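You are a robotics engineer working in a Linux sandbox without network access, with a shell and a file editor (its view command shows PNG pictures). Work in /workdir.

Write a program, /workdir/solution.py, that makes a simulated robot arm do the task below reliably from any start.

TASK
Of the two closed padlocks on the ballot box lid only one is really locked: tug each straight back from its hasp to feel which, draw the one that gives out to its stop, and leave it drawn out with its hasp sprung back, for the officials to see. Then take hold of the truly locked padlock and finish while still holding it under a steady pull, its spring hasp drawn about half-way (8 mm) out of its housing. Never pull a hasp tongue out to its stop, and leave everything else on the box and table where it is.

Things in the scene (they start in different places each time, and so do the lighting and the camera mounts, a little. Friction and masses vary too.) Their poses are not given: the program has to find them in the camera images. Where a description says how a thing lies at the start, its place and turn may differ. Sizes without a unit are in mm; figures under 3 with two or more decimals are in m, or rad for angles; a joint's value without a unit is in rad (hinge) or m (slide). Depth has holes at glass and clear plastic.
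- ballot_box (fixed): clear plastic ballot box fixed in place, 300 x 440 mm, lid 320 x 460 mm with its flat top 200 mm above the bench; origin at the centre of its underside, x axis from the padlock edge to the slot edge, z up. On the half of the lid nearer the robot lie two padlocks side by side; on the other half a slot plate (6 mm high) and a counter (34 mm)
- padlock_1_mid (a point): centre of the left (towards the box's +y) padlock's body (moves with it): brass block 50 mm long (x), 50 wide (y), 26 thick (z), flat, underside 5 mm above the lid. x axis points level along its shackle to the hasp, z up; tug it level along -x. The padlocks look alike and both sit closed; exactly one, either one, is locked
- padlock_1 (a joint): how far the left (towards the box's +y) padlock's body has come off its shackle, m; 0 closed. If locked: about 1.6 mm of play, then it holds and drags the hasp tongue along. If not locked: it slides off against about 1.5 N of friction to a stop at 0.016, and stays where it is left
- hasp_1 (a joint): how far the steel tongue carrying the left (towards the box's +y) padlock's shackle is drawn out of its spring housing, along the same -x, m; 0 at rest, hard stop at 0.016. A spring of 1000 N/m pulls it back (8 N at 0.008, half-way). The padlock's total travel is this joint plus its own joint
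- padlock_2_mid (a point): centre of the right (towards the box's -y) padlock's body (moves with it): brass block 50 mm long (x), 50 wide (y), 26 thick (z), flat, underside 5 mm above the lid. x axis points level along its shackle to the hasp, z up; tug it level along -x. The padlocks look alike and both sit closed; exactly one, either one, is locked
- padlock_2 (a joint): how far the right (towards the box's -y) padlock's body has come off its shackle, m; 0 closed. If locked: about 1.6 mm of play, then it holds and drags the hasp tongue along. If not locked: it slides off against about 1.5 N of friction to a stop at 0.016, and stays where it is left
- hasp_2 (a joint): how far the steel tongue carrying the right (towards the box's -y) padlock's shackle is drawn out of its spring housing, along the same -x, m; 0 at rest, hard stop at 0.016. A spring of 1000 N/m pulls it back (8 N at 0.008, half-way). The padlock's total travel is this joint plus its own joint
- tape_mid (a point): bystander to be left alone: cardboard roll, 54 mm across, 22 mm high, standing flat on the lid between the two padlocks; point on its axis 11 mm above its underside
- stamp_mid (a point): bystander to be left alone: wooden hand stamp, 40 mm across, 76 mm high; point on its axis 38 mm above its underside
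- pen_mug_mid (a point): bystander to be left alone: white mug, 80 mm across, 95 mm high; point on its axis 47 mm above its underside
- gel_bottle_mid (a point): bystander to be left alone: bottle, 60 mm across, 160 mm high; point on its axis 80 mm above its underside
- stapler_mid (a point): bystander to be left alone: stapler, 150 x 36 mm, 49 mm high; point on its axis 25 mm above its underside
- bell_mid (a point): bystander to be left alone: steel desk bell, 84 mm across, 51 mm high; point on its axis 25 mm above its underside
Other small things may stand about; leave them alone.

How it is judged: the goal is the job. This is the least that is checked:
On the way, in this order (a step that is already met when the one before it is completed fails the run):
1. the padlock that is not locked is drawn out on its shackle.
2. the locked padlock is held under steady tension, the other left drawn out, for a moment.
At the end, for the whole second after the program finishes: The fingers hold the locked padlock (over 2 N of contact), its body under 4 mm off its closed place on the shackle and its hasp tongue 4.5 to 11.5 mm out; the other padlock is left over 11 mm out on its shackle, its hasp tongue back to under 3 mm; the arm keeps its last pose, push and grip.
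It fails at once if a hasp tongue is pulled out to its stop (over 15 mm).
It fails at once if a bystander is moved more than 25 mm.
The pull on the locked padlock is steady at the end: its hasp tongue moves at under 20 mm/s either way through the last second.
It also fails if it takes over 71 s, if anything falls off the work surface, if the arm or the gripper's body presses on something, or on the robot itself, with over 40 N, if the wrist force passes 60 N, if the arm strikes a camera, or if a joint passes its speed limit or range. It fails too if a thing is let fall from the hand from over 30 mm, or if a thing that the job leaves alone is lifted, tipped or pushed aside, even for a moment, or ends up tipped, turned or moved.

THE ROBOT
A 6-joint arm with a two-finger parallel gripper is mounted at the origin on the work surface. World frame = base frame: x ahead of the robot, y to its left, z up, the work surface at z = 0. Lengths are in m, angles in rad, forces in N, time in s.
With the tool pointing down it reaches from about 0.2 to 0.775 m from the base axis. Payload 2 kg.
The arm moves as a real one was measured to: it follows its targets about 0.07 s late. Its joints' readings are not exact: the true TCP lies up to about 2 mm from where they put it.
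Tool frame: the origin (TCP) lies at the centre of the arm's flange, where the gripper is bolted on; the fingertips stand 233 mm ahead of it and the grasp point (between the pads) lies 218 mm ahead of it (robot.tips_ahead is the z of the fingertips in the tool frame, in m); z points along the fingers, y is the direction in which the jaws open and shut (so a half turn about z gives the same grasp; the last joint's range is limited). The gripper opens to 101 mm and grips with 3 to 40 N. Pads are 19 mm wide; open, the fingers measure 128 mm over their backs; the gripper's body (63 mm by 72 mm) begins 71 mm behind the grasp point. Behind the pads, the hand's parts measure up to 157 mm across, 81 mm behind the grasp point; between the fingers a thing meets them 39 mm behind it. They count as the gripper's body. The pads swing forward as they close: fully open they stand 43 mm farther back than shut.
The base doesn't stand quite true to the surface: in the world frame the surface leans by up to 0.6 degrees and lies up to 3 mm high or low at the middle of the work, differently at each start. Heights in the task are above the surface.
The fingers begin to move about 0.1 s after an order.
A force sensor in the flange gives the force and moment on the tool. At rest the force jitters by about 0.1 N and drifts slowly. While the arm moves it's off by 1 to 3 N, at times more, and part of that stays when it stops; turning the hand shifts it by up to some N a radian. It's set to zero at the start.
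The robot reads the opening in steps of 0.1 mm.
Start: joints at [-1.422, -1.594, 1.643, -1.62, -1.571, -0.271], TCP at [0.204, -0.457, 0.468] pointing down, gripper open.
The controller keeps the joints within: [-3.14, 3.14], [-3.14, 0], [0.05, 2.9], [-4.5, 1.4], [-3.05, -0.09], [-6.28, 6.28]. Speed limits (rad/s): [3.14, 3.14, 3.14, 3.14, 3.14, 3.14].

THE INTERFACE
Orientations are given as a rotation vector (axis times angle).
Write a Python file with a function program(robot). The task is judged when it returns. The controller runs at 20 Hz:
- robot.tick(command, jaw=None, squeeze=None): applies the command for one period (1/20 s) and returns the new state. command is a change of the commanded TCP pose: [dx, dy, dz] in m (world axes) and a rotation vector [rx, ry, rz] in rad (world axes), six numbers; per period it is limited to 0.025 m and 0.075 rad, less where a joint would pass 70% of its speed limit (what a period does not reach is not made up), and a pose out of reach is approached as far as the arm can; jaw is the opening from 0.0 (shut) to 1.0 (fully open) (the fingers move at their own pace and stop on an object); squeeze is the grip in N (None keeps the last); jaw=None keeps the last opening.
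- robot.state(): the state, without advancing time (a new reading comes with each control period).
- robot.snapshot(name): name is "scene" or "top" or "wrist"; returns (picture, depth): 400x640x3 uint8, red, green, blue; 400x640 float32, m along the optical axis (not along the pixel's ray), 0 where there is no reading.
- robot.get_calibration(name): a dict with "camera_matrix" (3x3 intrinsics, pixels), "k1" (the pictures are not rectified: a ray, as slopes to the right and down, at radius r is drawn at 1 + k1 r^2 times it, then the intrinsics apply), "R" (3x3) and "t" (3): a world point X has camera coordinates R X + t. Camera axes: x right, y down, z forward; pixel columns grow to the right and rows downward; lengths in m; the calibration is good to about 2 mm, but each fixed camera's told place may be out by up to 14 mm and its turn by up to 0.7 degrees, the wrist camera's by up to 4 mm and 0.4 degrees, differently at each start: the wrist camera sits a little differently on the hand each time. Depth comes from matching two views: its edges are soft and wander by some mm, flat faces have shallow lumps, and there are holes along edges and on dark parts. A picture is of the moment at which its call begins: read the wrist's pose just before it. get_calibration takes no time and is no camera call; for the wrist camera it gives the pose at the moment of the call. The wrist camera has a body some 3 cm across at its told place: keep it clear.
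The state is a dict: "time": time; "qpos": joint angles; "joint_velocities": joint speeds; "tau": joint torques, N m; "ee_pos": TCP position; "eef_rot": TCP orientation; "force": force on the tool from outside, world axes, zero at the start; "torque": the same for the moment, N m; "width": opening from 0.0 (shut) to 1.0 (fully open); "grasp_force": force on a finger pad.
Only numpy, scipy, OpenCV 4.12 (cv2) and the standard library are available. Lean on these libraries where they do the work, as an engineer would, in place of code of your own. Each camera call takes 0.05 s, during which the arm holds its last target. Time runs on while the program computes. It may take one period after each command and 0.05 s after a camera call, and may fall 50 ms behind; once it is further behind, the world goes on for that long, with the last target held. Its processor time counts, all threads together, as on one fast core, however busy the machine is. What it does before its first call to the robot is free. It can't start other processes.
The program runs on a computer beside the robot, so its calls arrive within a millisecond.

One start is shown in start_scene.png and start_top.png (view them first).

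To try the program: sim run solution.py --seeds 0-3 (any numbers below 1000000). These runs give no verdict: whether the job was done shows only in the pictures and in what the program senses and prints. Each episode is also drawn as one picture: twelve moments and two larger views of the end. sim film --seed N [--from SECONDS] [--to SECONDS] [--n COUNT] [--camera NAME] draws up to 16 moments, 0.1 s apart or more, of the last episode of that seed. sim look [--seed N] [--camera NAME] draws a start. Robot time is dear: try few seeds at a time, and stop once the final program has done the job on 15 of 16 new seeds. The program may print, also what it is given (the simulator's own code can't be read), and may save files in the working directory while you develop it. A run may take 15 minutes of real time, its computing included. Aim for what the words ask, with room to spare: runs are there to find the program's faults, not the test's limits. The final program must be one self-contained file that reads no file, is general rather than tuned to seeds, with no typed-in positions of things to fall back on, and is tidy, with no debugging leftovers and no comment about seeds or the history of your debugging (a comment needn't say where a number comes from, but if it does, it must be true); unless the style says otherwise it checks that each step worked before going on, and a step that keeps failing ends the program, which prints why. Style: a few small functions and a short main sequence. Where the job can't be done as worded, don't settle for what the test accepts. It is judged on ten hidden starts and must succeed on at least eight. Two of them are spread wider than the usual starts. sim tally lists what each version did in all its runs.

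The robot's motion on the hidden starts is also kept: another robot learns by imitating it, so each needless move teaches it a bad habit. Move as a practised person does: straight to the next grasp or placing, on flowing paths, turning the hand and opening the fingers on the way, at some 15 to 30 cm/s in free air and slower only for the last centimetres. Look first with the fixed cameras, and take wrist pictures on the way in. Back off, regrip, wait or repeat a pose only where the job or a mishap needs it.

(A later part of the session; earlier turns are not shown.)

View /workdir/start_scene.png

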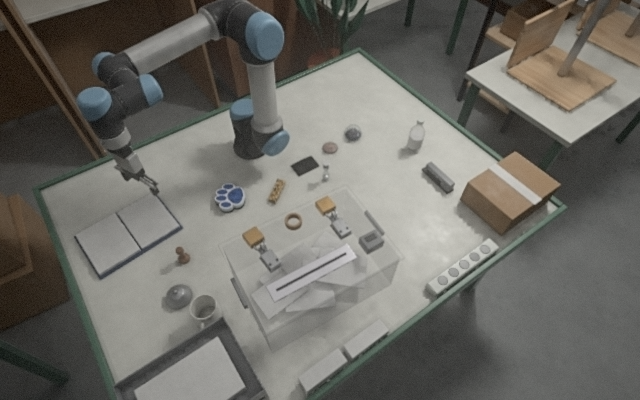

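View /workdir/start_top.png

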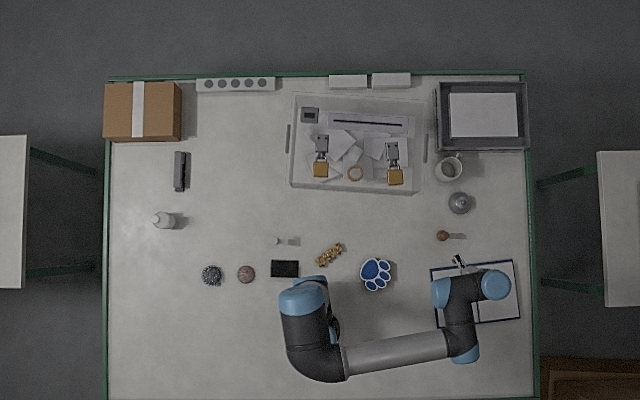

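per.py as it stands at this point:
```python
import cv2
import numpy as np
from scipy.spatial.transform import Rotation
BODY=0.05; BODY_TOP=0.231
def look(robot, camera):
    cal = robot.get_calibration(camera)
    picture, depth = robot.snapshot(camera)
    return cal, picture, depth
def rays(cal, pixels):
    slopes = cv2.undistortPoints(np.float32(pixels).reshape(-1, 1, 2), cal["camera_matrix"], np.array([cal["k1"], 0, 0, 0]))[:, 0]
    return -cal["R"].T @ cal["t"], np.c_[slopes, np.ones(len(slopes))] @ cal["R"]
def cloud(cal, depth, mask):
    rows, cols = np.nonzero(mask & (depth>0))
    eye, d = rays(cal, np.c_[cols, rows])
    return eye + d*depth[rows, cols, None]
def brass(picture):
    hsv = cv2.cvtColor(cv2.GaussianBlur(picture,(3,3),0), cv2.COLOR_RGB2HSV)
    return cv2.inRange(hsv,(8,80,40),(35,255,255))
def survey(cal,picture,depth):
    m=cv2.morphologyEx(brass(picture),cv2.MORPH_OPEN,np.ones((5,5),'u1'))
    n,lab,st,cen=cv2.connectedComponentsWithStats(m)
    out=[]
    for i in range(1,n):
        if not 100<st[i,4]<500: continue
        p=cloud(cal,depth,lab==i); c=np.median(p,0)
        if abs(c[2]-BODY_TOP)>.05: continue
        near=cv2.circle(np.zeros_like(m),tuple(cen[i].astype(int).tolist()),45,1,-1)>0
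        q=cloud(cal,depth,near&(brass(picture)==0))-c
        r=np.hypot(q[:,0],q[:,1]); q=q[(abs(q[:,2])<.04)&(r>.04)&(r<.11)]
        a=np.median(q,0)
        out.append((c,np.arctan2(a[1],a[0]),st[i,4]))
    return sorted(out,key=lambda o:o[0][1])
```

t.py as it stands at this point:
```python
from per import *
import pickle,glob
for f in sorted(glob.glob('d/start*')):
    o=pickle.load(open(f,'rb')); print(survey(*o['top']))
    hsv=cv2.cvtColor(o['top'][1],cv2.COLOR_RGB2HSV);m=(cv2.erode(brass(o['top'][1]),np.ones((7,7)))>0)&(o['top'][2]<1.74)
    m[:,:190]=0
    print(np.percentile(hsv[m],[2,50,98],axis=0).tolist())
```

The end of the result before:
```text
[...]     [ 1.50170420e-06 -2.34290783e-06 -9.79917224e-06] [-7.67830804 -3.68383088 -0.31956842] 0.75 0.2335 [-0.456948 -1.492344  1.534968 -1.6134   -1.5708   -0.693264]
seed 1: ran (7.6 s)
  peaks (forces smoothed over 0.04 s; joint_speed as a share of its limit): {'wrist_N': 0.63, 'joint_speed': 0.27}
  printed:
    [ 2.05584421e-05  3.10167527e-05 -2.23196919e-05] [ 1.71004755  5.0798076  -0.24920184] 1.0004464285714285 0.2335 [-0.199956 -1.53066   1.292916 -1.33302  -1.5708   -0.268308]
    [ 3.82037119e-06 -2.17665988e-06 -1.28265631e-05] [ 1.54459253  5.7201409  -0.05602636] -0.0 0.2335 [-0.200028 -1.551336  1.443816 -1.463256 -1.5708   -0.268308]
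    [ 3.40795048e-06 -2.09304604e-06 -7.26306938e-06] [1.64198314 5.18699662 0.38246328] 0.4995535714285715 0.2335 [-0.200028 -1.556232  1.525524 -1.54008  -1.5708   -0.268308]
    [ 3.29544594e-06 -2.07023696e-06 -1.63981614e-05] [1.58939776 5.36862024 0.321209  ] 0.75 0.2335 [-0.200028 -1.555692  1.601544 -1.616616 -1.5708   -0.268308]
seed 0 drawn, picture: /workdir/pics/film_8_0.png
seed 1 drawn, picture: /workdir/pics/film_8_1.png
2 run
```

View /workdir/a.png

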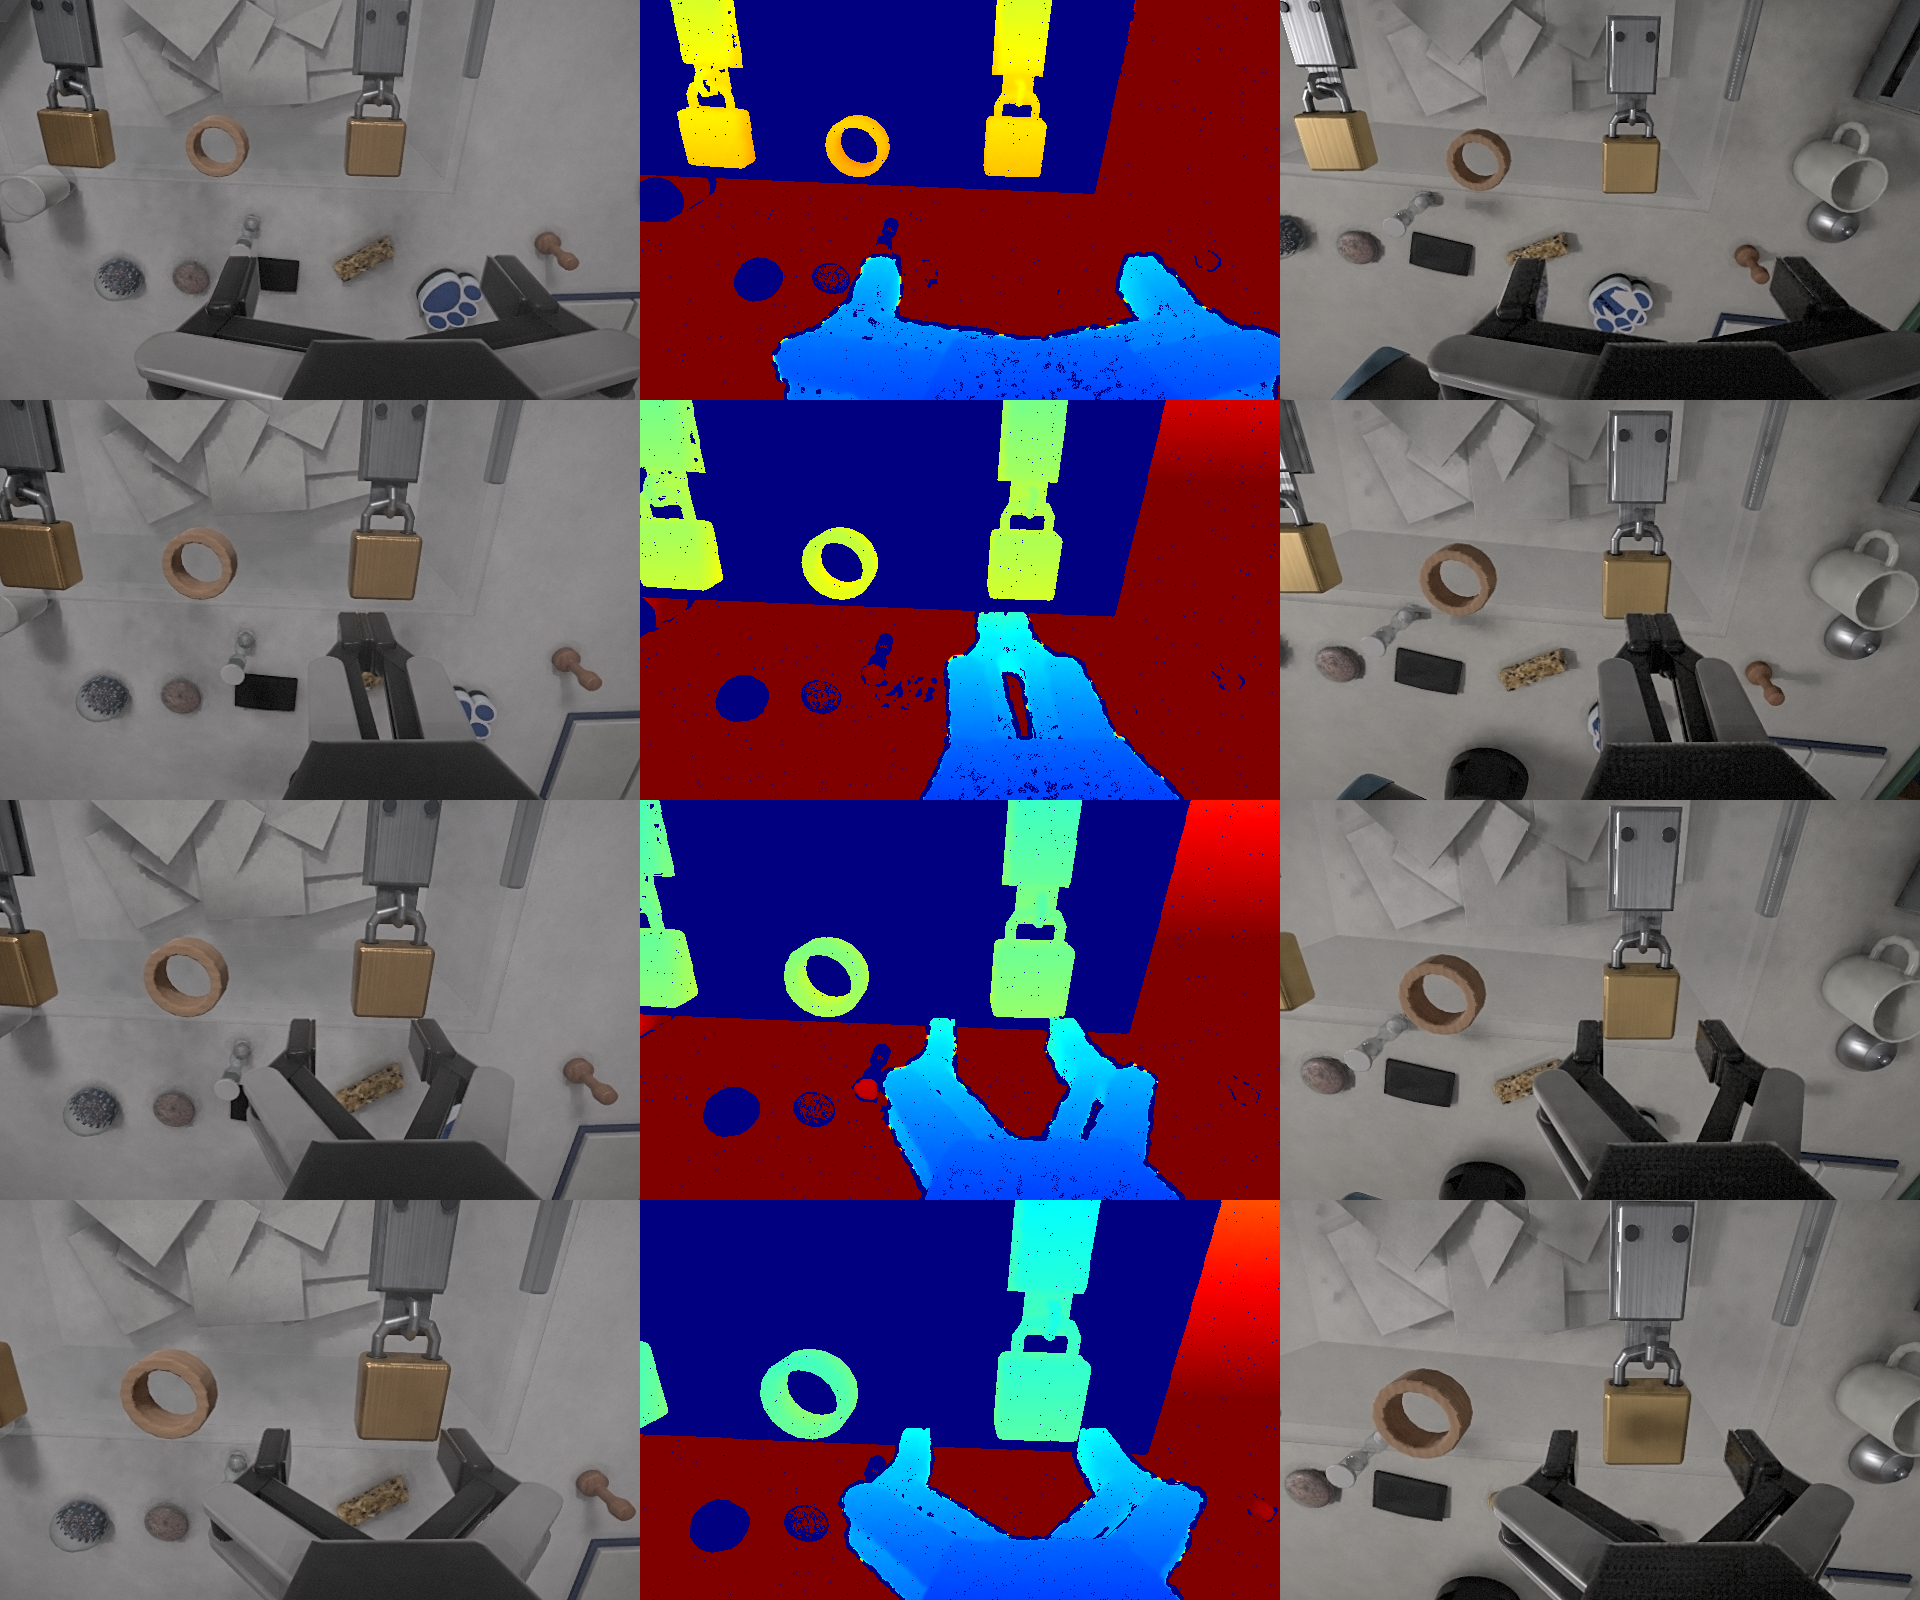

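```bash
cd /workdir; cat > t.py <<'E'
from per import *
import pickle,glob
np.set_printoptions(precision=4,suppress=True)
rows=[]
for f in sorted(glob.glob('d/w_*')):
    L,rec=pickle.load(open(f,'rb')); c,y,_=L[0]; Rz=Rotation.from_euler('z',y).as_matrix(); ims=[]
    for s,(cal,pic,d) in rec:
        W=cloud(cal,d,d>0); b=brass(pic)[d>0]>0
        p=(W-np.r_[c[:2],0])@Rz
        k=(abs(p[:,1])<.045)&(p[:,0]>-.05)&(p[:,0]<.16)&(abs(p[:,2]-.22)<.03)
        im=np.zeros((420,660,3),'u1'); col=pic[d>0][k][:,::-1]
        im[((p[k,1]+.045)*3000).astype(int),((p[k,0]+.05)*3000).astype(int)]=col
        im[(np.clip(.245-p[k,2],0,.0495)*3000+270).astype(int),((p[k,0]+.05)*3000).astype(int)]=col
        ims.append(im); o=[]
        for kk in (k&b,k&(p[:,0]>.07)):
            q=p[kk];z=np.median(q[:,2]);q=q[abs(q[:,2]-z)<.004];lo,hi=np.percentile(q[:,:2],[2,98],axis=0);o+=[(lo+hi)/2,hi-lo,round(z,4)]
        a=o[3]-o[0];print(*o,np.degrees(np.arctan2(a[1],a[0])).round(2))
        T=(W-s['ee_pos'])@Rotation.from_rotvec(s['eef_rot']).as_matrix()
        for sg in(1,-1):
            q=T[(abs(T[:,0])<.02)&(T[:,2]<.237)&(T[:,2]>.15)&(sg*T[:,1]>0)&(abs(T[:,1])<.07)&~b];z=np.percentile(q[:,2],99.5);q=q[q[:,2]>z-.015]
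            print('     finger',round(s['width'],2),z.round(4),np.percentile(q[:,1],[2,98]),np.percentile(q[:,0],[50,90]))
    rows.append(np.vstack(ims))
cv2.imwrite('a.png',np.hstack(rows))
E
python3 t.py
```

View /workdir/a.png

```text
[ 0.0084 -0.0213] [0.0456 0.0446] 0.2292 [ 0.0966 -0.0255] [0.0506 0.0356] 0.215 -2.71
     finger 1.0 0.1955 [0.0469 0.0627] [0.0028 0.0079]
     finger 1.0 0.1987 [-0.0695 -0.0529] [0.0018 0.007 ]
[ 0.0083 -0.0213] [0.0453 0.0449] 0.2294 [ 0.0939 -0.025 ] [0.0462 0.0357] 0.2152 -2.43
     finger -0.0 0.2298 [0.0002 0.0199] [0.0073 0.008 ]
     finger -0.0 0.2313 [-0.016  -0.0004] [0.0068 0.0077]
[ 0.0085 -0.0214] [0.0452 0.0449] 0.2294 [ 0.0926 -0.0248] [0.043  0.0359] 0.2153 -2.29
     finger 0.5 0.2267 [0.0217 0.042 ] [0.0063 0.0075]
     finger 0.5 0.2217 [-0.047  -0.0288] [0.0073 0.0082]
[ 0.0084 -0.0212] [0.0456 0.0449] 0.2296 [ 0.0911 -0.0245] [0.0402 0.0361] 0.2153 -2.24
     finger 0.75 0.2161 [0.0346 0.0474] [0.0055 0.0076]
     finger 0.75 0.212 [-0.0554 -0.0404] [0.007 0.008]
[-0.0069 -0.0006] [0.0453 0.0457] 0.234 [ 0.0899 -0.0013] [0.0382 0.0349] 0.2209 -0.4
     finger 1.0 0.1977 [0.0508 0.0675] [0.0012 0.007 ]
     finger 1.0 0.1996 [-0.0685 -0.0489] [0.0002 0.0063]
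[-0.0052 -0.0008] [0.0431 0.0455] 0.2339 [ 0.0902 -0.0014] [0.0379 0.0354] 0.2208 -0.39
     finger -0.0 0.2291 [0.0002 0.0249] [0.0067 0.0076]
     finger -0.0 0.2304 [-0.0133 -0.0003] [0.0073 0.0084]
[-0.0068 -0.001 ] [0.0455 0.0453] 0.2338 [ 0.0902 -0.0017] [0.0386 0.0358] 0.2207 -0.45
     finger 0.5 0.2213 [0.0256 0.0528] [0.0063 0.0083]
     finger 0.5 0.2202 [-0.0381 -0.0248] [0.0071 0.0078]
[-0.0066 -0.0008] [0.0453 0.0457] 0.2336 [ 0.09   -0.0018] [0.0382 0.0357] 0.2206 -0.54
     finger 0.75 0.2116 [0.0384 0.0555] [0.0054 0.0078]
     finger 0.75 0.2095 [-0.0497 -0.0361] [0.0073 0.0083]
```

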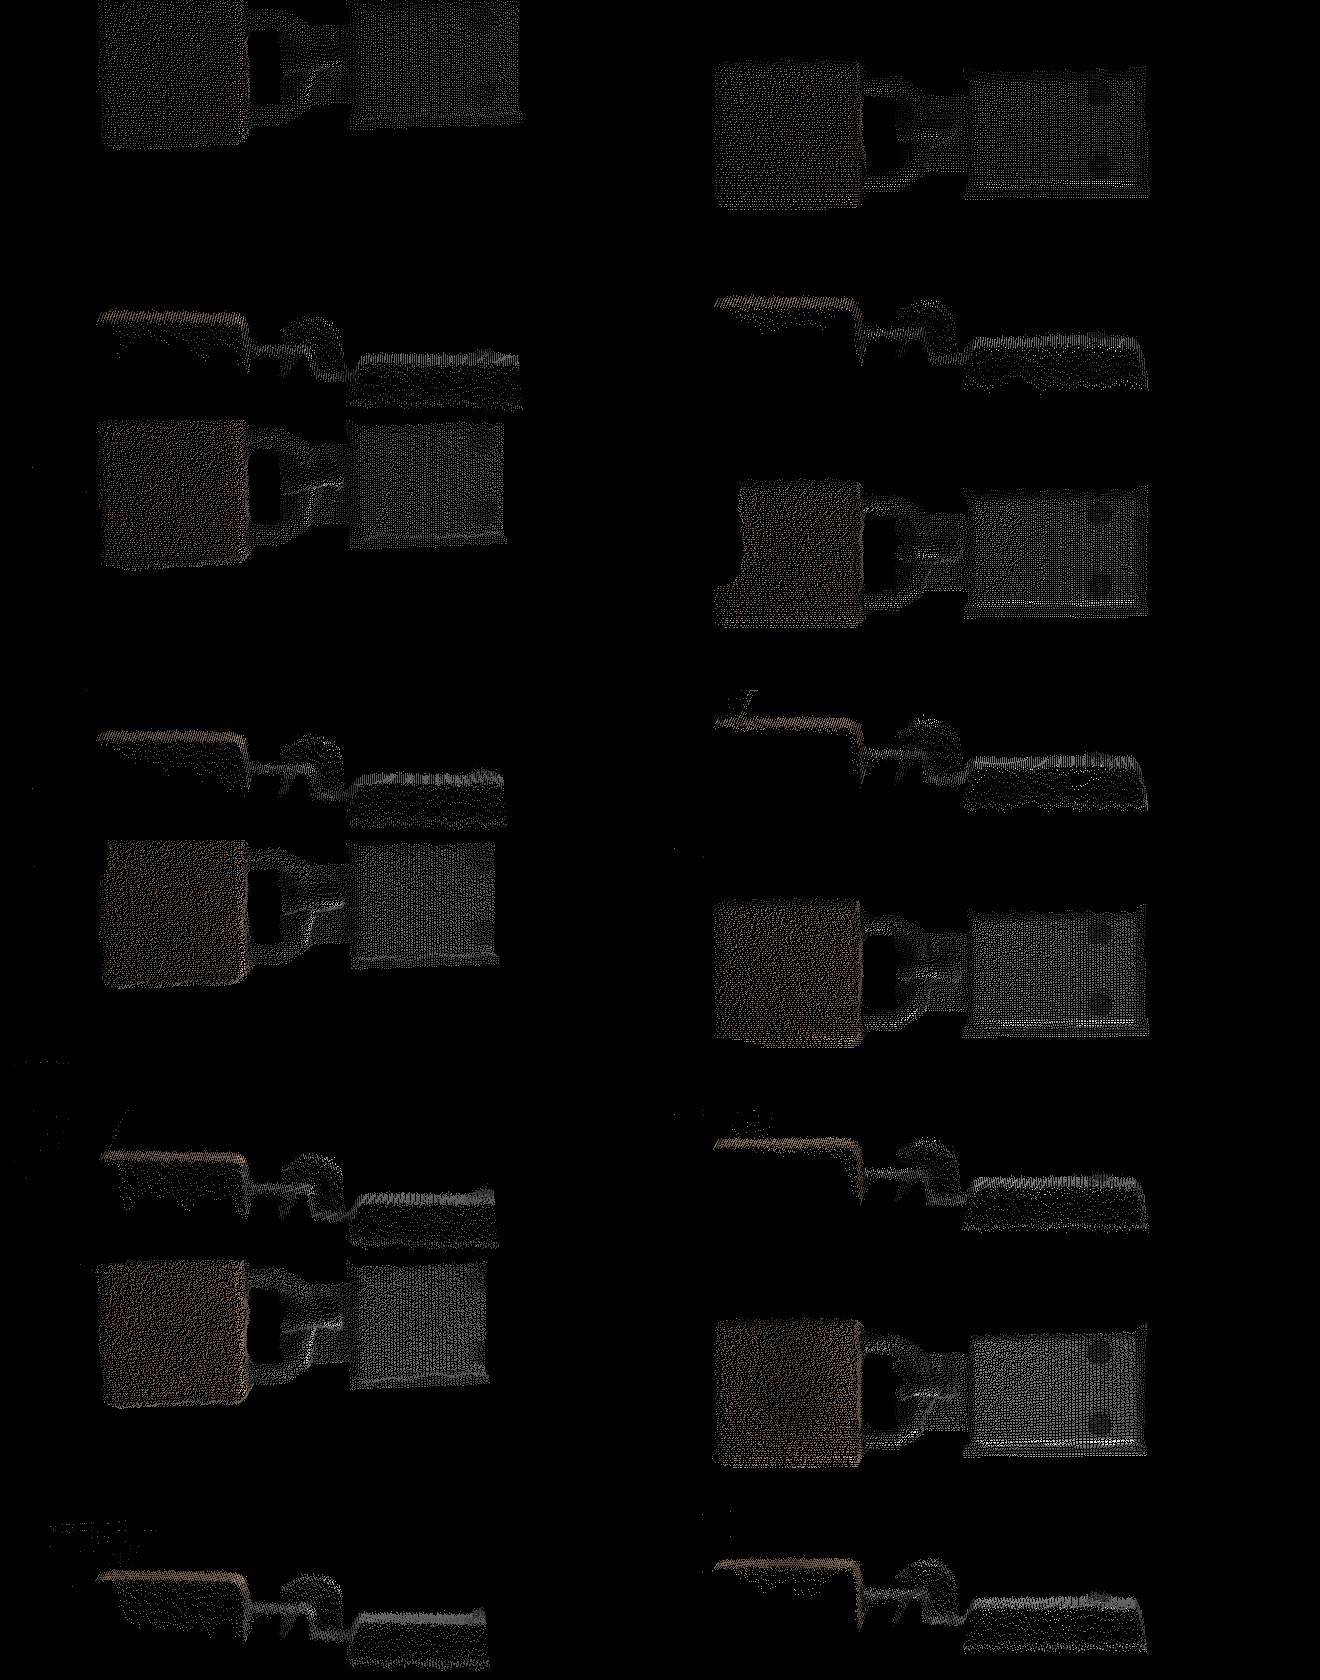

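```bash
cd /workdir; cat > solution.py <<'E'
"""Tug two padlocks, leave the unlocked one drawn out and hold the locked one under a steady pull."""
from dataclasses import dataclass

import cv2
import numpy as np
from scipy.interpolate import BPoly
from scipy.spatial.transform import Rotation

# The padlocks (m, N).
BODY_WIDTH = 0.050
BODY_TOP = 0.231        # above the bench
PLAY = 0.0016           # of a locked body on its shackle
SLIDE = 0.016           # of an unlocked body on its shackle
FRICTION = 1.5
SPRING = 1000.0
HALF_WAY = 0.008
TUG = PLAY + HALF_WAY   # a stroke that is safe for either padlock

# The hand (m, N, s). A pose is [x, y, z, yaw] of the TCP, with the tool pointing down.
PERIOD = 0.05
FULL_OPENING = 0.101
JAW_OPEN = 0.75
GRIP = 30.0
GRASP_HEIGHT = 0.203    # TCP above a padlock's top
VIEW_HEIGHT = 0.265
FAST, NEAR, PULL = 0.28, 0.10, 0.025
ACCELERATION = 0.7
UP = np.array([0.0, 0.0, 1.0, 0.0])


class Failure(Exception):
    """A step did not work; the message says why."""


@dataclass
class Padlock:
    top: np.ndarray         # centre of the body's top face
    yaw: float              # heading from the body to the hasp
    body_gap: float = 0.0   # from the hasp housing to the body's centre
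    eye_gap: float = 0.0    # from the hasp housing to the eye on its tongue

    def axes(self):
        return Rotation.from_euler("z", self.yaw).as_matrix()

    def pose(self, height):
        return np.r_[self.top, self.yaw] + height * UP


class Arm:
    """Keeps the commanded pose and moves it along smooth curves."""

    def __init__(self, robot):
        self.robot = robot
        state = robot.state()
        tool_x = Rotation.from_rotvec(state["eef_rot"]).apply([1, 0, 0])
        self.pose = np.r_[state["ee_pos"], heading(tool_x)]
        self.speed = 0.0

    def step(self, pose, **hand):
        change, self.pose = pose - self.pose, pose
        return self.robot.tick([*change[:3], 0.0, 0.0, change[3]], **hand)

    def glide(self, controls, speed, end_speed=0.0, force_limit=25.0, **hand):
        """Follow the Bezier curve that starts at the present pose and has these control poses."""
        curve = BPoly(np.array([self.pose, *controls])[:, None], [0, 1])
        u = np.linspace(0, 1, 200)
        arc = np.r_[0, np.linalg.norm(np.diff(curve(u)[:, :3], axis=0), axis=1).cumsum()]
        start_force, done = self.robot.state()["force"], 0.0
        while done < arc[-1]:
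            braking = np.sqrt(end_speed ** 2 + 1.5 * ACCELERATION * (arc[-1] - done))
            self.speed = min(speed, braking, self.speed + ACCELERATION * PERIOD)
            done += self.speed * PERIOD
            state = self.step(curve(np.interp(done, arc, u)), **hand)
            if np.linalg.norm(state["force"] - start_force) > force_limit:
                raise Failure("the hand met an unexpected force")
        self.speed = end_speed

    def feel(self):
        """The wrist force once the arm has caught up with its target."""
        return np.mean([self.step(self.pose)["force"] for _ in range(4)][2:], axis=0)


def heading(vector):
    return np.arctan2(vector[1], vector[0])


def middle(points):
    return np.percentile(points, [2, 98], axis=0).mean(axis=0)


def look(robot, camera):
    """World points at the height of the lid's fittings or above, their pixels and a mask of brass."""
    cal = robot.get_calibration(camera)
    picture, depth = robot.snapshot(camera)
    eye = -cal["R"].T @ cal["t"]
    rows, cols = np.nonzero((depth > 0) & (depth < 1.3 * (eye[2] - BODY_TOP) + 0.03))
    slopes = cv2.undistortPoints(np.float32(np.c_[cols, rows])[:, None], cal["camera_matrix"],
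                                 np.array([cal["k1"], 0, 0, 0]))[:, 0]
    points = eye + (np.c_[slopes, np.ones(len(rows))] * depth[rows, cols, None]) @ cal["R"]
    high = points[:, 2] > BODY_TOP - 0.06
    hsv = cv2.cvtColor(cv2.GaussianBlur(picture, (3, 3), 0), cv2.COLOR_RGB2HSV)
    return points[high], (rows[high], cols[high]), cv2.inRange(hsv, (8, 60, 30), (35, 255, 255))


def survey(robot):
    """Both padlocks from the top camera: solid brass patches at lid height, each with a hasp by it."""
    points, pixels, brass = look(robot, "top")
    count, labels = cv2.connectedComponents(cv2.morphologyEx(brass, cv2.MORPH_OPEN, np.ones((7, 7))))
    labels, steel = labels[pixels], points[brass[pixels] == 0]
    found = []
    for label in range(1, count):
        body = points[labels == label]
        if len(body) < 60:
            continue
        top = np.median(body, axis=0)
        size = cv2.minAreaRect(np.float32(body[:, :2]))[1]
        offsets = steel - top
        reach = np.linalg.norm(offsets, axis=1)
        hasp = offsets[(reach > 0.05) & (reach < 0.11)]
        if abs(top[2] - BODY_TOP) < 0.05 and np.allclose(size, BODY_WIDTH, atol=0.02) and len(hasp) > 40:
            found.append(Padlock(np.r_[top[:2], BODY_TOP], heading(np.median(hasp, axis=0))))
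    if len(found) != 2:
        raise Failure(f"the top camera shows {len(found)} padlocks instead of two")
    return found


def camera_offset(points, state):
    """How far sideways the wrist camera misplaces things, judged by the gap between the pads."""
    tool = Rotation.from_rotvec(state["eef_rot"]).as_matrix()
    x, y, z = ((points - state["ee_pos"]) @ tool).T
    pads = y[(abs(x) < 0.02) & (abs(abs(y) - state["width"] * FULL_OPENING / 2) < 0.015)
             & (z > 0.195) & (z < 0.22)]
    sides = pads[pads > 0], -pads[pads < 0]
    if min(map(len, sides)) < 30:
        return np.zeros(3)
    return tool[:, 1] * (np.percentile(sides[0], 5) - np.percentile(sides[1], 5)) / 2


def inspect(robot, guess):
    """Measure a roughly known padlock and its hasp with the wrist camera."""
    state = robot.state()
    points, pixels, brass = look(robot, "wrist")
    near = (np.linalg.norm(points - guess.top, axis=1) < 0.075) & (abs(points[:, 2] - guess.top[2]) < 0.015)
    mask = np.zeros_like(brass)
    mask[pixels] = brass[pixels] * near
    labels = cv2.connectedComponents(mask)[1][pixels]
    body = points[labels == 1 + np.argmax(np.bincount(labels, minlength=2)[1:])]
    if len(body) < 1000:
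        raise Failure("the wrist camera does not show the padlock")
    level = np.median(body[:, 2])
    face = points[(abs(points[:, 2] - level) < 0.004) & (brass[pixels] > 0)
                  & (np.linalg.norm(points - np.median(body, axis=0), axis=1) < 0.045)]
    top = np.r_[(guess.axes() @ middle(face @ guess.axes()))[:2], level]

    lock = Padlock(top, guess.yaw)
    around = points[np.linalg.norm(points - top, axis=1) < 0.12] - top
    for _ in range(2):
        local = around @ lock.axes()
        x, y, z = local.T
        housing = local[(x > 0.05) & (x < 0.11) & (abs(y) < 0.04) & (abs(z + 0.0135) < 0.003)]
        if len(housing) < 500:
            raise Failure("the wrist camera does not show the hasp housing")
        lock.yaw += heading(middle(housing))
    lock.body_gap = np.percentile(housing[abs(housing[:, 1]) > 0.012, 0], 2)
    eye = x[(x > 0.03) & (x < lock.body_gap) & (abs(y) < 0.008) & (abs(z) < 0.006)]
    lock.eye_gap = lock.body_gap - np.median(eye)
    lock.top = top - camera_offset(points, state)
    return lock


def retry(step, *args):
    for _ in range(2):
        try:
            return step(*args)
        except Failure as failure:
            print(f"Trying again: {failure}")
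    return step(*args)


def holding(state):
    return state["grasp_force"] > GRIP / 2 and abs(state["width"] * FULL_OPENING - BODY_WIDTH) < 0.005


def close(arm, lock):
    """Grip the body, giving way sideways so that both pads bear alike."""
    zero, side = arm.feel(), lock.axes()[:, 1]
    for _ in range(40):
        state = arm.robot.state()
        push = (state["force"] - zero) @ side
        if holding(state) and abs(push) < 3.0:
            return zero
        shift = np.clip(2e-5 * push, -3e-4, 3e-4) if abs(push) > 1.5 else 0.0
        arm.step(arm.pose + np.r_[shift * side, 0], jaw=0.0, squeeze=GRIP)
    raise Failure("the fingers did not close on the padlock")


def let_go(arm):
    for _ in range(30):
        if arm.step(arm.pose, jaw=JAW_OPEN)["width"] > JAW_OPEN - 0.1:
            return
    raise Failure("the fingers did not open")


def take(arm, guess):
    view = guess.pose(VIEW_HEIGHT)
    crest = view + 0.03 * UP
    arm.glide([np.r_[arm.pose[:2], crest[2], arm.pose[3]], crest, view], FAST, NEAR, jaw=JAW_OPEN)
    lock = retry(inspect, arm.robot, guess)
    grasp = lock.pose(GRASP_HEIGHT)
    arm.glide([view - 0.015 * UP, grasp + 0.04 * UP, grasp + 0.03 * UP, grasp], NEAR)
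    return lock, close(arm, lock)


def draw(arm, lock, distance):
    arm.glide([arm.pose - np.r_[distance * lock.axes()[:, 0], 0]], PULL)


def program(robot):
    arm = Arm(robot)
    locks = sorted(retry(survey, robot), key=lambda lock: np.linalg.norm(lock.top - arm.pose[:3]))
    for g in locks:
        lock, zero = take(arm, g)
        T = lambda: (arm.feel() - zero) @ lock.axes()
        print(g, lock)
        draw(arm, lock, TUG); f = T(); print('tug', f)
        if f[0] < 4.5:
            draw(arm, lock, SLIDE + .005 - TUG); print('stop', T())
            draw(arm, lock, -.0045)
        else:
            draw(arm, lock, -.008)
        let_go(arm)
        arm.glide([lock.pose(VIEW_HEIGHT)], FAST, NEAR)
        print(inspect(robot, lock))
E
cat > log.py <<'E'

import pickle, time as _t
_program = program
class _Spy:
    def __init__(s, r): s.r=r; s.S=[]; s.P=[]
    def __getattr__(s,k): return getattr(s.r,k)
    def tick(s,*a,**k):
        st=s.r.tick(*a,**k); s.S.append(st); return st
    def snapshot(s,n):
        st=s.r.state(); c=s.r.get_calibration(n); o=s.r.snapshot(n); s.P.append((n,st,c,o)); return o
def program(robot):
    s=_Spy(robot)
    try:
        _program(s)
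        for i in range(20): s.tick(np.zeros(6))
        s.snapshot('wrist')
    finally:
        f='d/r_%d.pkl'%(_t.time()*1000); print(f); pickle.dump((s.S,s.P),open(f,'wb'))
E
cat > tr.py <<'E'
import pickle,sys,numpy as np
from scipy.spatial.transform import Rotation as Ro
np.set_printoptions(precision=1,suppress=True,floatmode='fixed')
S,P=pickle.load(open(sys.argv[1],'rb'));print([(p[0],p[1]['time']) for p in P]);z=None
for s in S:
    if s['ee_pos'][2]>.455: z=None;continue
    z=z or s;R=Ro.from_rotvec(s['eef_rot']).as_matrix()
    print('%.2f'%s['time'],(s['ee_pos']-z['ee_pos'])@R*1e3,(s['force']-z['force'])@R,'%.1f %.1f'%(s['width']*101,s['grasp_force']))
E
cat solution.py log.py > dev.py; sim run dev.py --seeds 0-1; python3 tr.py $(ls d/r_*|head -1)
```

```text
seed 0: ran (12.35 s)
  peaks (forces smoothed over 0.04 s; joint_speed as a share of its limit): {'wrist_N': 9.71, 'joint_speed': 0.2}
  printed:
    Padlock(top=array([ 0.53073094, -0.11110561,  0.231     ]), yaw=np.float64(0.25945888795860567), body_gap=0.0, eye_gap=0.0) Padlock(top=array([ 0.52359309, -0.11302437,  0.233679  ]), yaw=np.float64(0.22555172036370166), body_gap=np.float64(0.06114763511604903), eye_gap=np.float64(0.015061976863441393))
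    tug [ 6.9574088  -2.60071162 -1.00591137]
    Padlock(top=array([ 0.5217669 , -0.11323153,  0.23366274]), yaw=np.float64(0.22310507111312036), body_gap=np.float64(0.06289428647834616), eye_gap=np.float64(0.015192309673104545))
    Padlock(top=array([0.49224551, 0.14490626, 0.231     ]), yaw=np.float64(0.21799858410183506), body_gap=0.0, eye_gap=0.0) Padlock(top=array([0.48206006, 0.14303765, 0.23508266]), yaw=np.float64(0.223899786826272), body_gap=np.float64(0.061297163764951666), eye_gap=np.float64(0.014859652664269259))
    tug [ 2.15727814 -3.7620525   4.2013355 ]
    stop [ 4.72272613 -4.38009397  2.34044869]
    Padlock(top=array([0.46722797, 0.13932291, 0.23496668]), yaw=np.float64(0.2232204263869668), body_gap=np.float64(0.052529999806765), eye_gap=np.float64(0.0006938613737189347))
    d/r_1799215768664.pkl
seed 1: ran (12.8 s)
  peaks (forces smoothed over 0.04 s; joint_speed as a share of its limit): {'wrist_N': 6.77, 'joint_speed': 0.22}
  printed:
    Padlock(top=array([0.5149843 , 0.03255718, 0.231     ]), yaw=np.float64(0.06464850660584232), body_gap=0.0, eye_gap=0.0) Padlock(top=array([0.52439319, 0.00844183, 0.22935998]), yaw=np.float64(0.027037888172162648), body_gap=np.float64(0.062366851723185505), eye_gap=np.float64(0.015982594322840264))
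    tug [ 1.83708825 -1.69950075  1.26593765]
    stop [ 5.01756611 -3.08161163  0.40683899]
    Padlock(top=array([0.50960835, 0.00822082, 0.22958208]), yaw=np.float64(0.03343874277037053), body_gap=np.float64(0.05134161563000053), eye_gap=np.float64(0.00021047514871210676))
    Padlock(top=array([0.50234632, 0.2925933 , 0.231     ]), yaw=np.float64(-0.004949071851486343), body_gap=0.0, eye_gap=0.0) Padlock(top=array([0.51214481, 0.27213902, 0.22925418]), yaw=np.float64(-0.012045603798778674), body_gap=np.float64(0.06259611931055738), eye_gap=np.float64(0.015342524376797465))
    tug [ 7.32732716 -0.81893377 -0.25126745]
    Padlock(top=array([0.51092163, 0.27207062, 0.22920752]), yaw=np.float64(-0.0018917564548200107), body_gap=np.float64(0.06372482468900507), eye_gap=np.float64(0.015277736666587917))
    d/r_1799215768578.pkl
seed 0 drawn, picture: /workdir/pics/film_10_0.png
seed 1 drawn, picture: /workdir/pics/film_10_1.png
2 run
[('top', 0.0), ('wrist', 2.45), ('wrist', 6.05), ('wrist', 7.35), ('wrist', 10.4), ('wrist', 11.45)]
3.05 [0.0 0.0 0.0] [0.0 0.0 0.0] 75.8 0.0
3.10 [0.2 0.6 5.0] [-0.4 -0.8 -0.2] 75.8 0.0
3.15 [0.3 0.9 9.9] [ 0.3 -1.2 -0.9] 75.8 0.0
3.20 [ 0.4  1.1 14.8] [ 0.8 -0.9  0.5] 75.8 0.0
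3.25 [ 0.4  1.1 19.1] [ 0.6 -1.6  1.2] 75.8 0.0
3.30 [ 0.4  1.1 21.8] [-0.5 -0.8  0.8] 75.8 0.0
3.35 [ 0.4  1.1 22.5] [-0.7 -0.6 -0.3] 75.8 0.0
3.40 [ 0.4  1.1 22.5] [-0.4 -1.0 -0.9] 75.8 0.0
3.45 [ 0.4  1.1 22.4] [-0.6 -1.4 -0.7] 75.8 0.0
3.50 [ 0.4  1.1 22.4] [-0.4 -1.3 -0.5] 75.8 0.0
3.55 [ 0.4  1.1 22.4] [-0.2 -1.3 -0.6] 75.8 0.0
3.60 [ 0.4  1.1 22.4] [-0.2 -1.2 -0.0] 70.7 0.0
3.65 [ 0.4  1.1 22.4] [-0.4 -1.2 -0.2] 64.4 0.0
3.70 [ 0.4  1.1 22.4] [-0.3 -1.1 -0.3] 58.0 0.0
3.75 [ 0.4  1.1 22.4] [-0.1 -1.2 -0.2] 51.7 0.0
3.80 [ 0.3  1.1 22.2] [-2.3 -0.9 -4.2] 49.5 32.4
3.85 [ 0.1  1.1 22.1] [ 0.7 -0.9 -2.8] 49.5 32.3
3.90 [-0.7  1.1 22.1] [ 0.8 -0.5 -2.7] 49.5 32.3
3.95 [-1.9  1.1 22.1] [ 1.2  0.0 -1.8] 49.5 32.2
4.00 [-3.1  1.1 22.1] [ 1.3 -0.2 -1.9] 49.5 32.2
4.05 [-4.4  1.1 22.1] [ 1.4 -0.3 -2.1] 49.5 32.1
4.10 [-5.6  1.2 22.1] [ 1.4 -0.0 -1.5] 49.5 32.1
4.15 [-6.9  1.2 22.1] [ 2.0  0.5 -2.1] 49.5 32.1
4.20 [-8.1  1.2 22.1] [ 1.5  1.0 -2.0] 49.5 32.1
4.25 [-8.9  1.2 22.1] [ 1.2  1.1 -1.5] 49.5 32.1
4.30 [-9.2  1.2 22.1] [ 1.3  0.6 -1.8] 49.5 32.1
4.35 [-9.2  1.2 22.1] [ 1.2  0.4 -2.1] 49.5 32.1
4.40 [-9.2  1.2 22.1] [ 1.4  0.6 -2.1] 49.5 32.1
4.45 [-9.4  1.2 22.1] [ 1.9  0.6 -2.4] 49.5 32.1
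4.50 [-10.3   1.2  22.1] [ 2.1  0.6 -3.0] 49.5 32.1
4.55 [-11.5   1.2  22.1] [ 2.3  0.7 -2.6] 49.5 32.1
4.60 [-12.7   1.2  22.1] [ 2.1  1.2 -2.6] 49.5 32.1
4.65 [-14.0   1.2  22.1] [ 2.0  1.8 -2.7] 49.5 32.1
4.70 [-15.2   1.2  22.1] [ 1.7  1.7 -2.0] 49.5 32.1
4.75 [-16.5   1.2  22.1] [ 2.1  1.0 -2.7] 49.5 32.1
4.80 [-17.7   1.2  22.0] [ 2.9  1.1 -2.5] 49.5 32.1
4.85 [-19.0   1.2  22.0] [ 4.2  1.6 -2.1] 49.5 32.0
4.90 [-20.0   1.2  22.0] [ 3.9  1.9 -1.5] 49.5 32.0
4.95 [-20.4   1.2  22.0] [ 4.3  2.3 -1.0] 49.5 32.0
5.00 [-20.5   1.2  22.0] [ 4.4  2.3 -1.2] 49.5 32.0
5.05 [-20.5   1.3  22.0] [ 4.5  2.0 -1.3] 49.5 32.0
5.10 [-20.5   1.3  22.0] [ 4.5  1.8 -1.1] 49.5 31.9
5.15 [-20.3   1.2  22.0] [ 3.6  2.0 -1.7] 49.5 32.0
5.20 [-19.4   1.2  22.0] [ 2.7  1.3 -1.8] 49.5 32.0
5.25 [-18.3   1.2  22.0] [ 1.5  0.6 -1.7] 49.5 32.0
5.30 [-17.1   1.2  22.1] [ 0.7  1.1 -3.1] 49.5 32.1
5.35 [-16.4   1.2  22.1] [ 0.4  0.9 -3.4] 49.5 32.2
5.40 [-16.1   1.2  22.1] [ 0.1  1.0 -3.6] 49.5 32.2
5.45 [-16.1   1.1  22.3] [-0.5 -0.8 -0.5] 54.5 0.0
5.50 [-16.1   1.1  22.4] [-0.4 -0.7 -0.7] 60.9 0.0
5.55 [-16.1   1.1  22.4] [-0.4 -0.9 -0.9] 67.2 0.0
5.60 [-16.1   1.1  22.2] [-0.9 -1.2 -0.1] 73.6 0.0
5.65 [-15.7   1.1  20.8] [-0.4 -1.0  1.2] 75.6 0.0
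5.70 [-14.9   1.1  17.7] [-0.9 -0.6  1.1] 75.8 0.0
5.75 [-13.6   1.1  12.9] [-0.1 -2.3  1.1] 75.8 0.0
5.80 [-11.8   1.1   6.4] [-0.1 -0.9  1.2] 75.8 0.0
7.95 [0.0 0.0 0.0] [0.0 0.0 0.0] 75.8 0.0
8.00 [0.2 0.4 5.0] [-1.5 -0.5  0.2] 75.8 0.0
8.05 [ 0.3  0.6 10.0] [-2.2 -1.0  1.4] 75.8 0.0
8.10 [ 0.3  0.7 14.8] [-1.8 -0.2  0.8] 75.8 0.0
8.15 [ 0.3  0.7 18.6] [-0.8  0.0  1.5] 75.8 0.0
8.20 [ 0.4  0.7 20.5] [-0.9 -0.9  1.9] 75.8 0.0
8.25 [ 0.4  0.7 21.0] [-1.3 -0.4  1.2] 75.8 0.0
8.30 [ 0.3  0.7 20.9] [-1.4 -0.4  0.6] 75.8 0.0
8.35 [ 0.3  0.7 20.9] [-1.3 -0.2  0.8] 75.8 0.0
8.40 [ 0.3  0.7 20.8] [-1.1 -0.2  0.8] 75.8 0.0
8.45 [ 0.3  0.7 20.8] [-1.2 -0.3  1.0] 75.8 0.0
8.50 [ 0.3  0.7 20.8] [-0.9 -0.3  1.1] 70.7 0.0
8.55 [ 0.3  0.7 20.8] [-1.2 -0.4  1.0] 64.4 0.0
8.60 [ 0.3  0.7 20.8] [-1.3 -0.4  1.1] 58.0 0.0
8.65 [ 0.3  0.7 20.8] [-1.3 -0.3  1.1] 51.7 0.0
8.70 [ 0.3  0.7 20.6] [-3.4  1.2 -2.7] 49.5 32.3
8.75 [ 0.1  0.7 20.6] [-0.3  0.6 -1.8] 49.5 32.2
8.80 [-0.7  0.7 20.6] [ 0.1  0.4 -1.1] 49.5 32.1
8.85 [-1.9  0.8 20.6] [ 0.5  0.7 -1.3] 49.5 32.1
8.90 [-3.2  0.8 20.6] [ 0.2  0.8 -0.9] 49.5 32.1
8.95 [-4.4  0.8 20.6] [1.7 0.5 0.1] 49.5 32.1
9.00 [-5.6  0.8 20.5] [3.0 0.6 0.5] 49.5 32.0
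9.05 [-6.8  0.8 20.5] [4.7 0.5 1.0] 49.5 32.0
9.10 [-7.9  0.8 20.5] [5.1 0.9 1.3] 49.5 32.0
9.15 [-8.8  0.8 20.5] [5.6 0.9 1.1] 49.5 31.9
9.20 [-9.0  0.9 20.5] [5.8 0.7 1.3] 49.5 31.9
9.25 [-9.0  0.9 20.5] [6.1 0.5 1.1] 49.5 31.9
9.30 [-9.0  0.9 20.5] [5.9 0.6 0.9] 49.5 31.9
9.35 [-8.8  0.9 20.5] [4.8 1.1 1.1] 49.5 31.9
9.40 [-7.9  0.9 20.5] [3.9 0.9 1.3] 49.5 31.8
9.45 [-6.8  0.9 20.5] [2.9 1.0 0.3] 49.5 31.8
9.50 [-5.6  0.9 20.6] [2.0 1.1 0.1] 49.5 31.9
9.55 [-4.3  0.8 20.6] [ 1.0  0.5 -0.9] 49.5 31.9
9.60 [-3.1  0.8 20.6] [-0.5  0.5 -1.4] 49.5 31.9
9.65 [-2.0  0.8 20.6] [-0.8  1.1 -1.9] 49.5 32.0
9.70 [-1.4  0.8 20.6] [-2.4  0.8 -2.8] 49.5 32.1
9.75 [-1.3  0.8 20.6] [-2.6  1.0 -2.9] 49.5 32.1
9.80 [-1.3  0.7 20.7] [-1.7 -0.1  0.3] 54.5 0.0
9.85 [-1.3  0.7 20.8] [-1.8 -0.2  0.5] 60.9 0.0
9.90 [-1.3  0.7 20.8] [-1.6 -0.0  0.5] 67.2 0.0
9.95 [-1.3  0.7 20.6] [-1.7 -0.1  1.4] 73.6 0.0
10.00 [-1.2  0.7 19.2] [-1.0 -0.4  2.2] 75.6 0.0
10.05 [-1.1  0.7 16.1] [-0.1 -0.5  1.2] 75.8 0.0
10.10 [-1.0  0.7 11.1] [-0.2 -0.2  2.2] 75.8 0.0
10.15 [-0.8  0.7  4.4] [-0.9  0.1  0.8] 75.8 0.0
```

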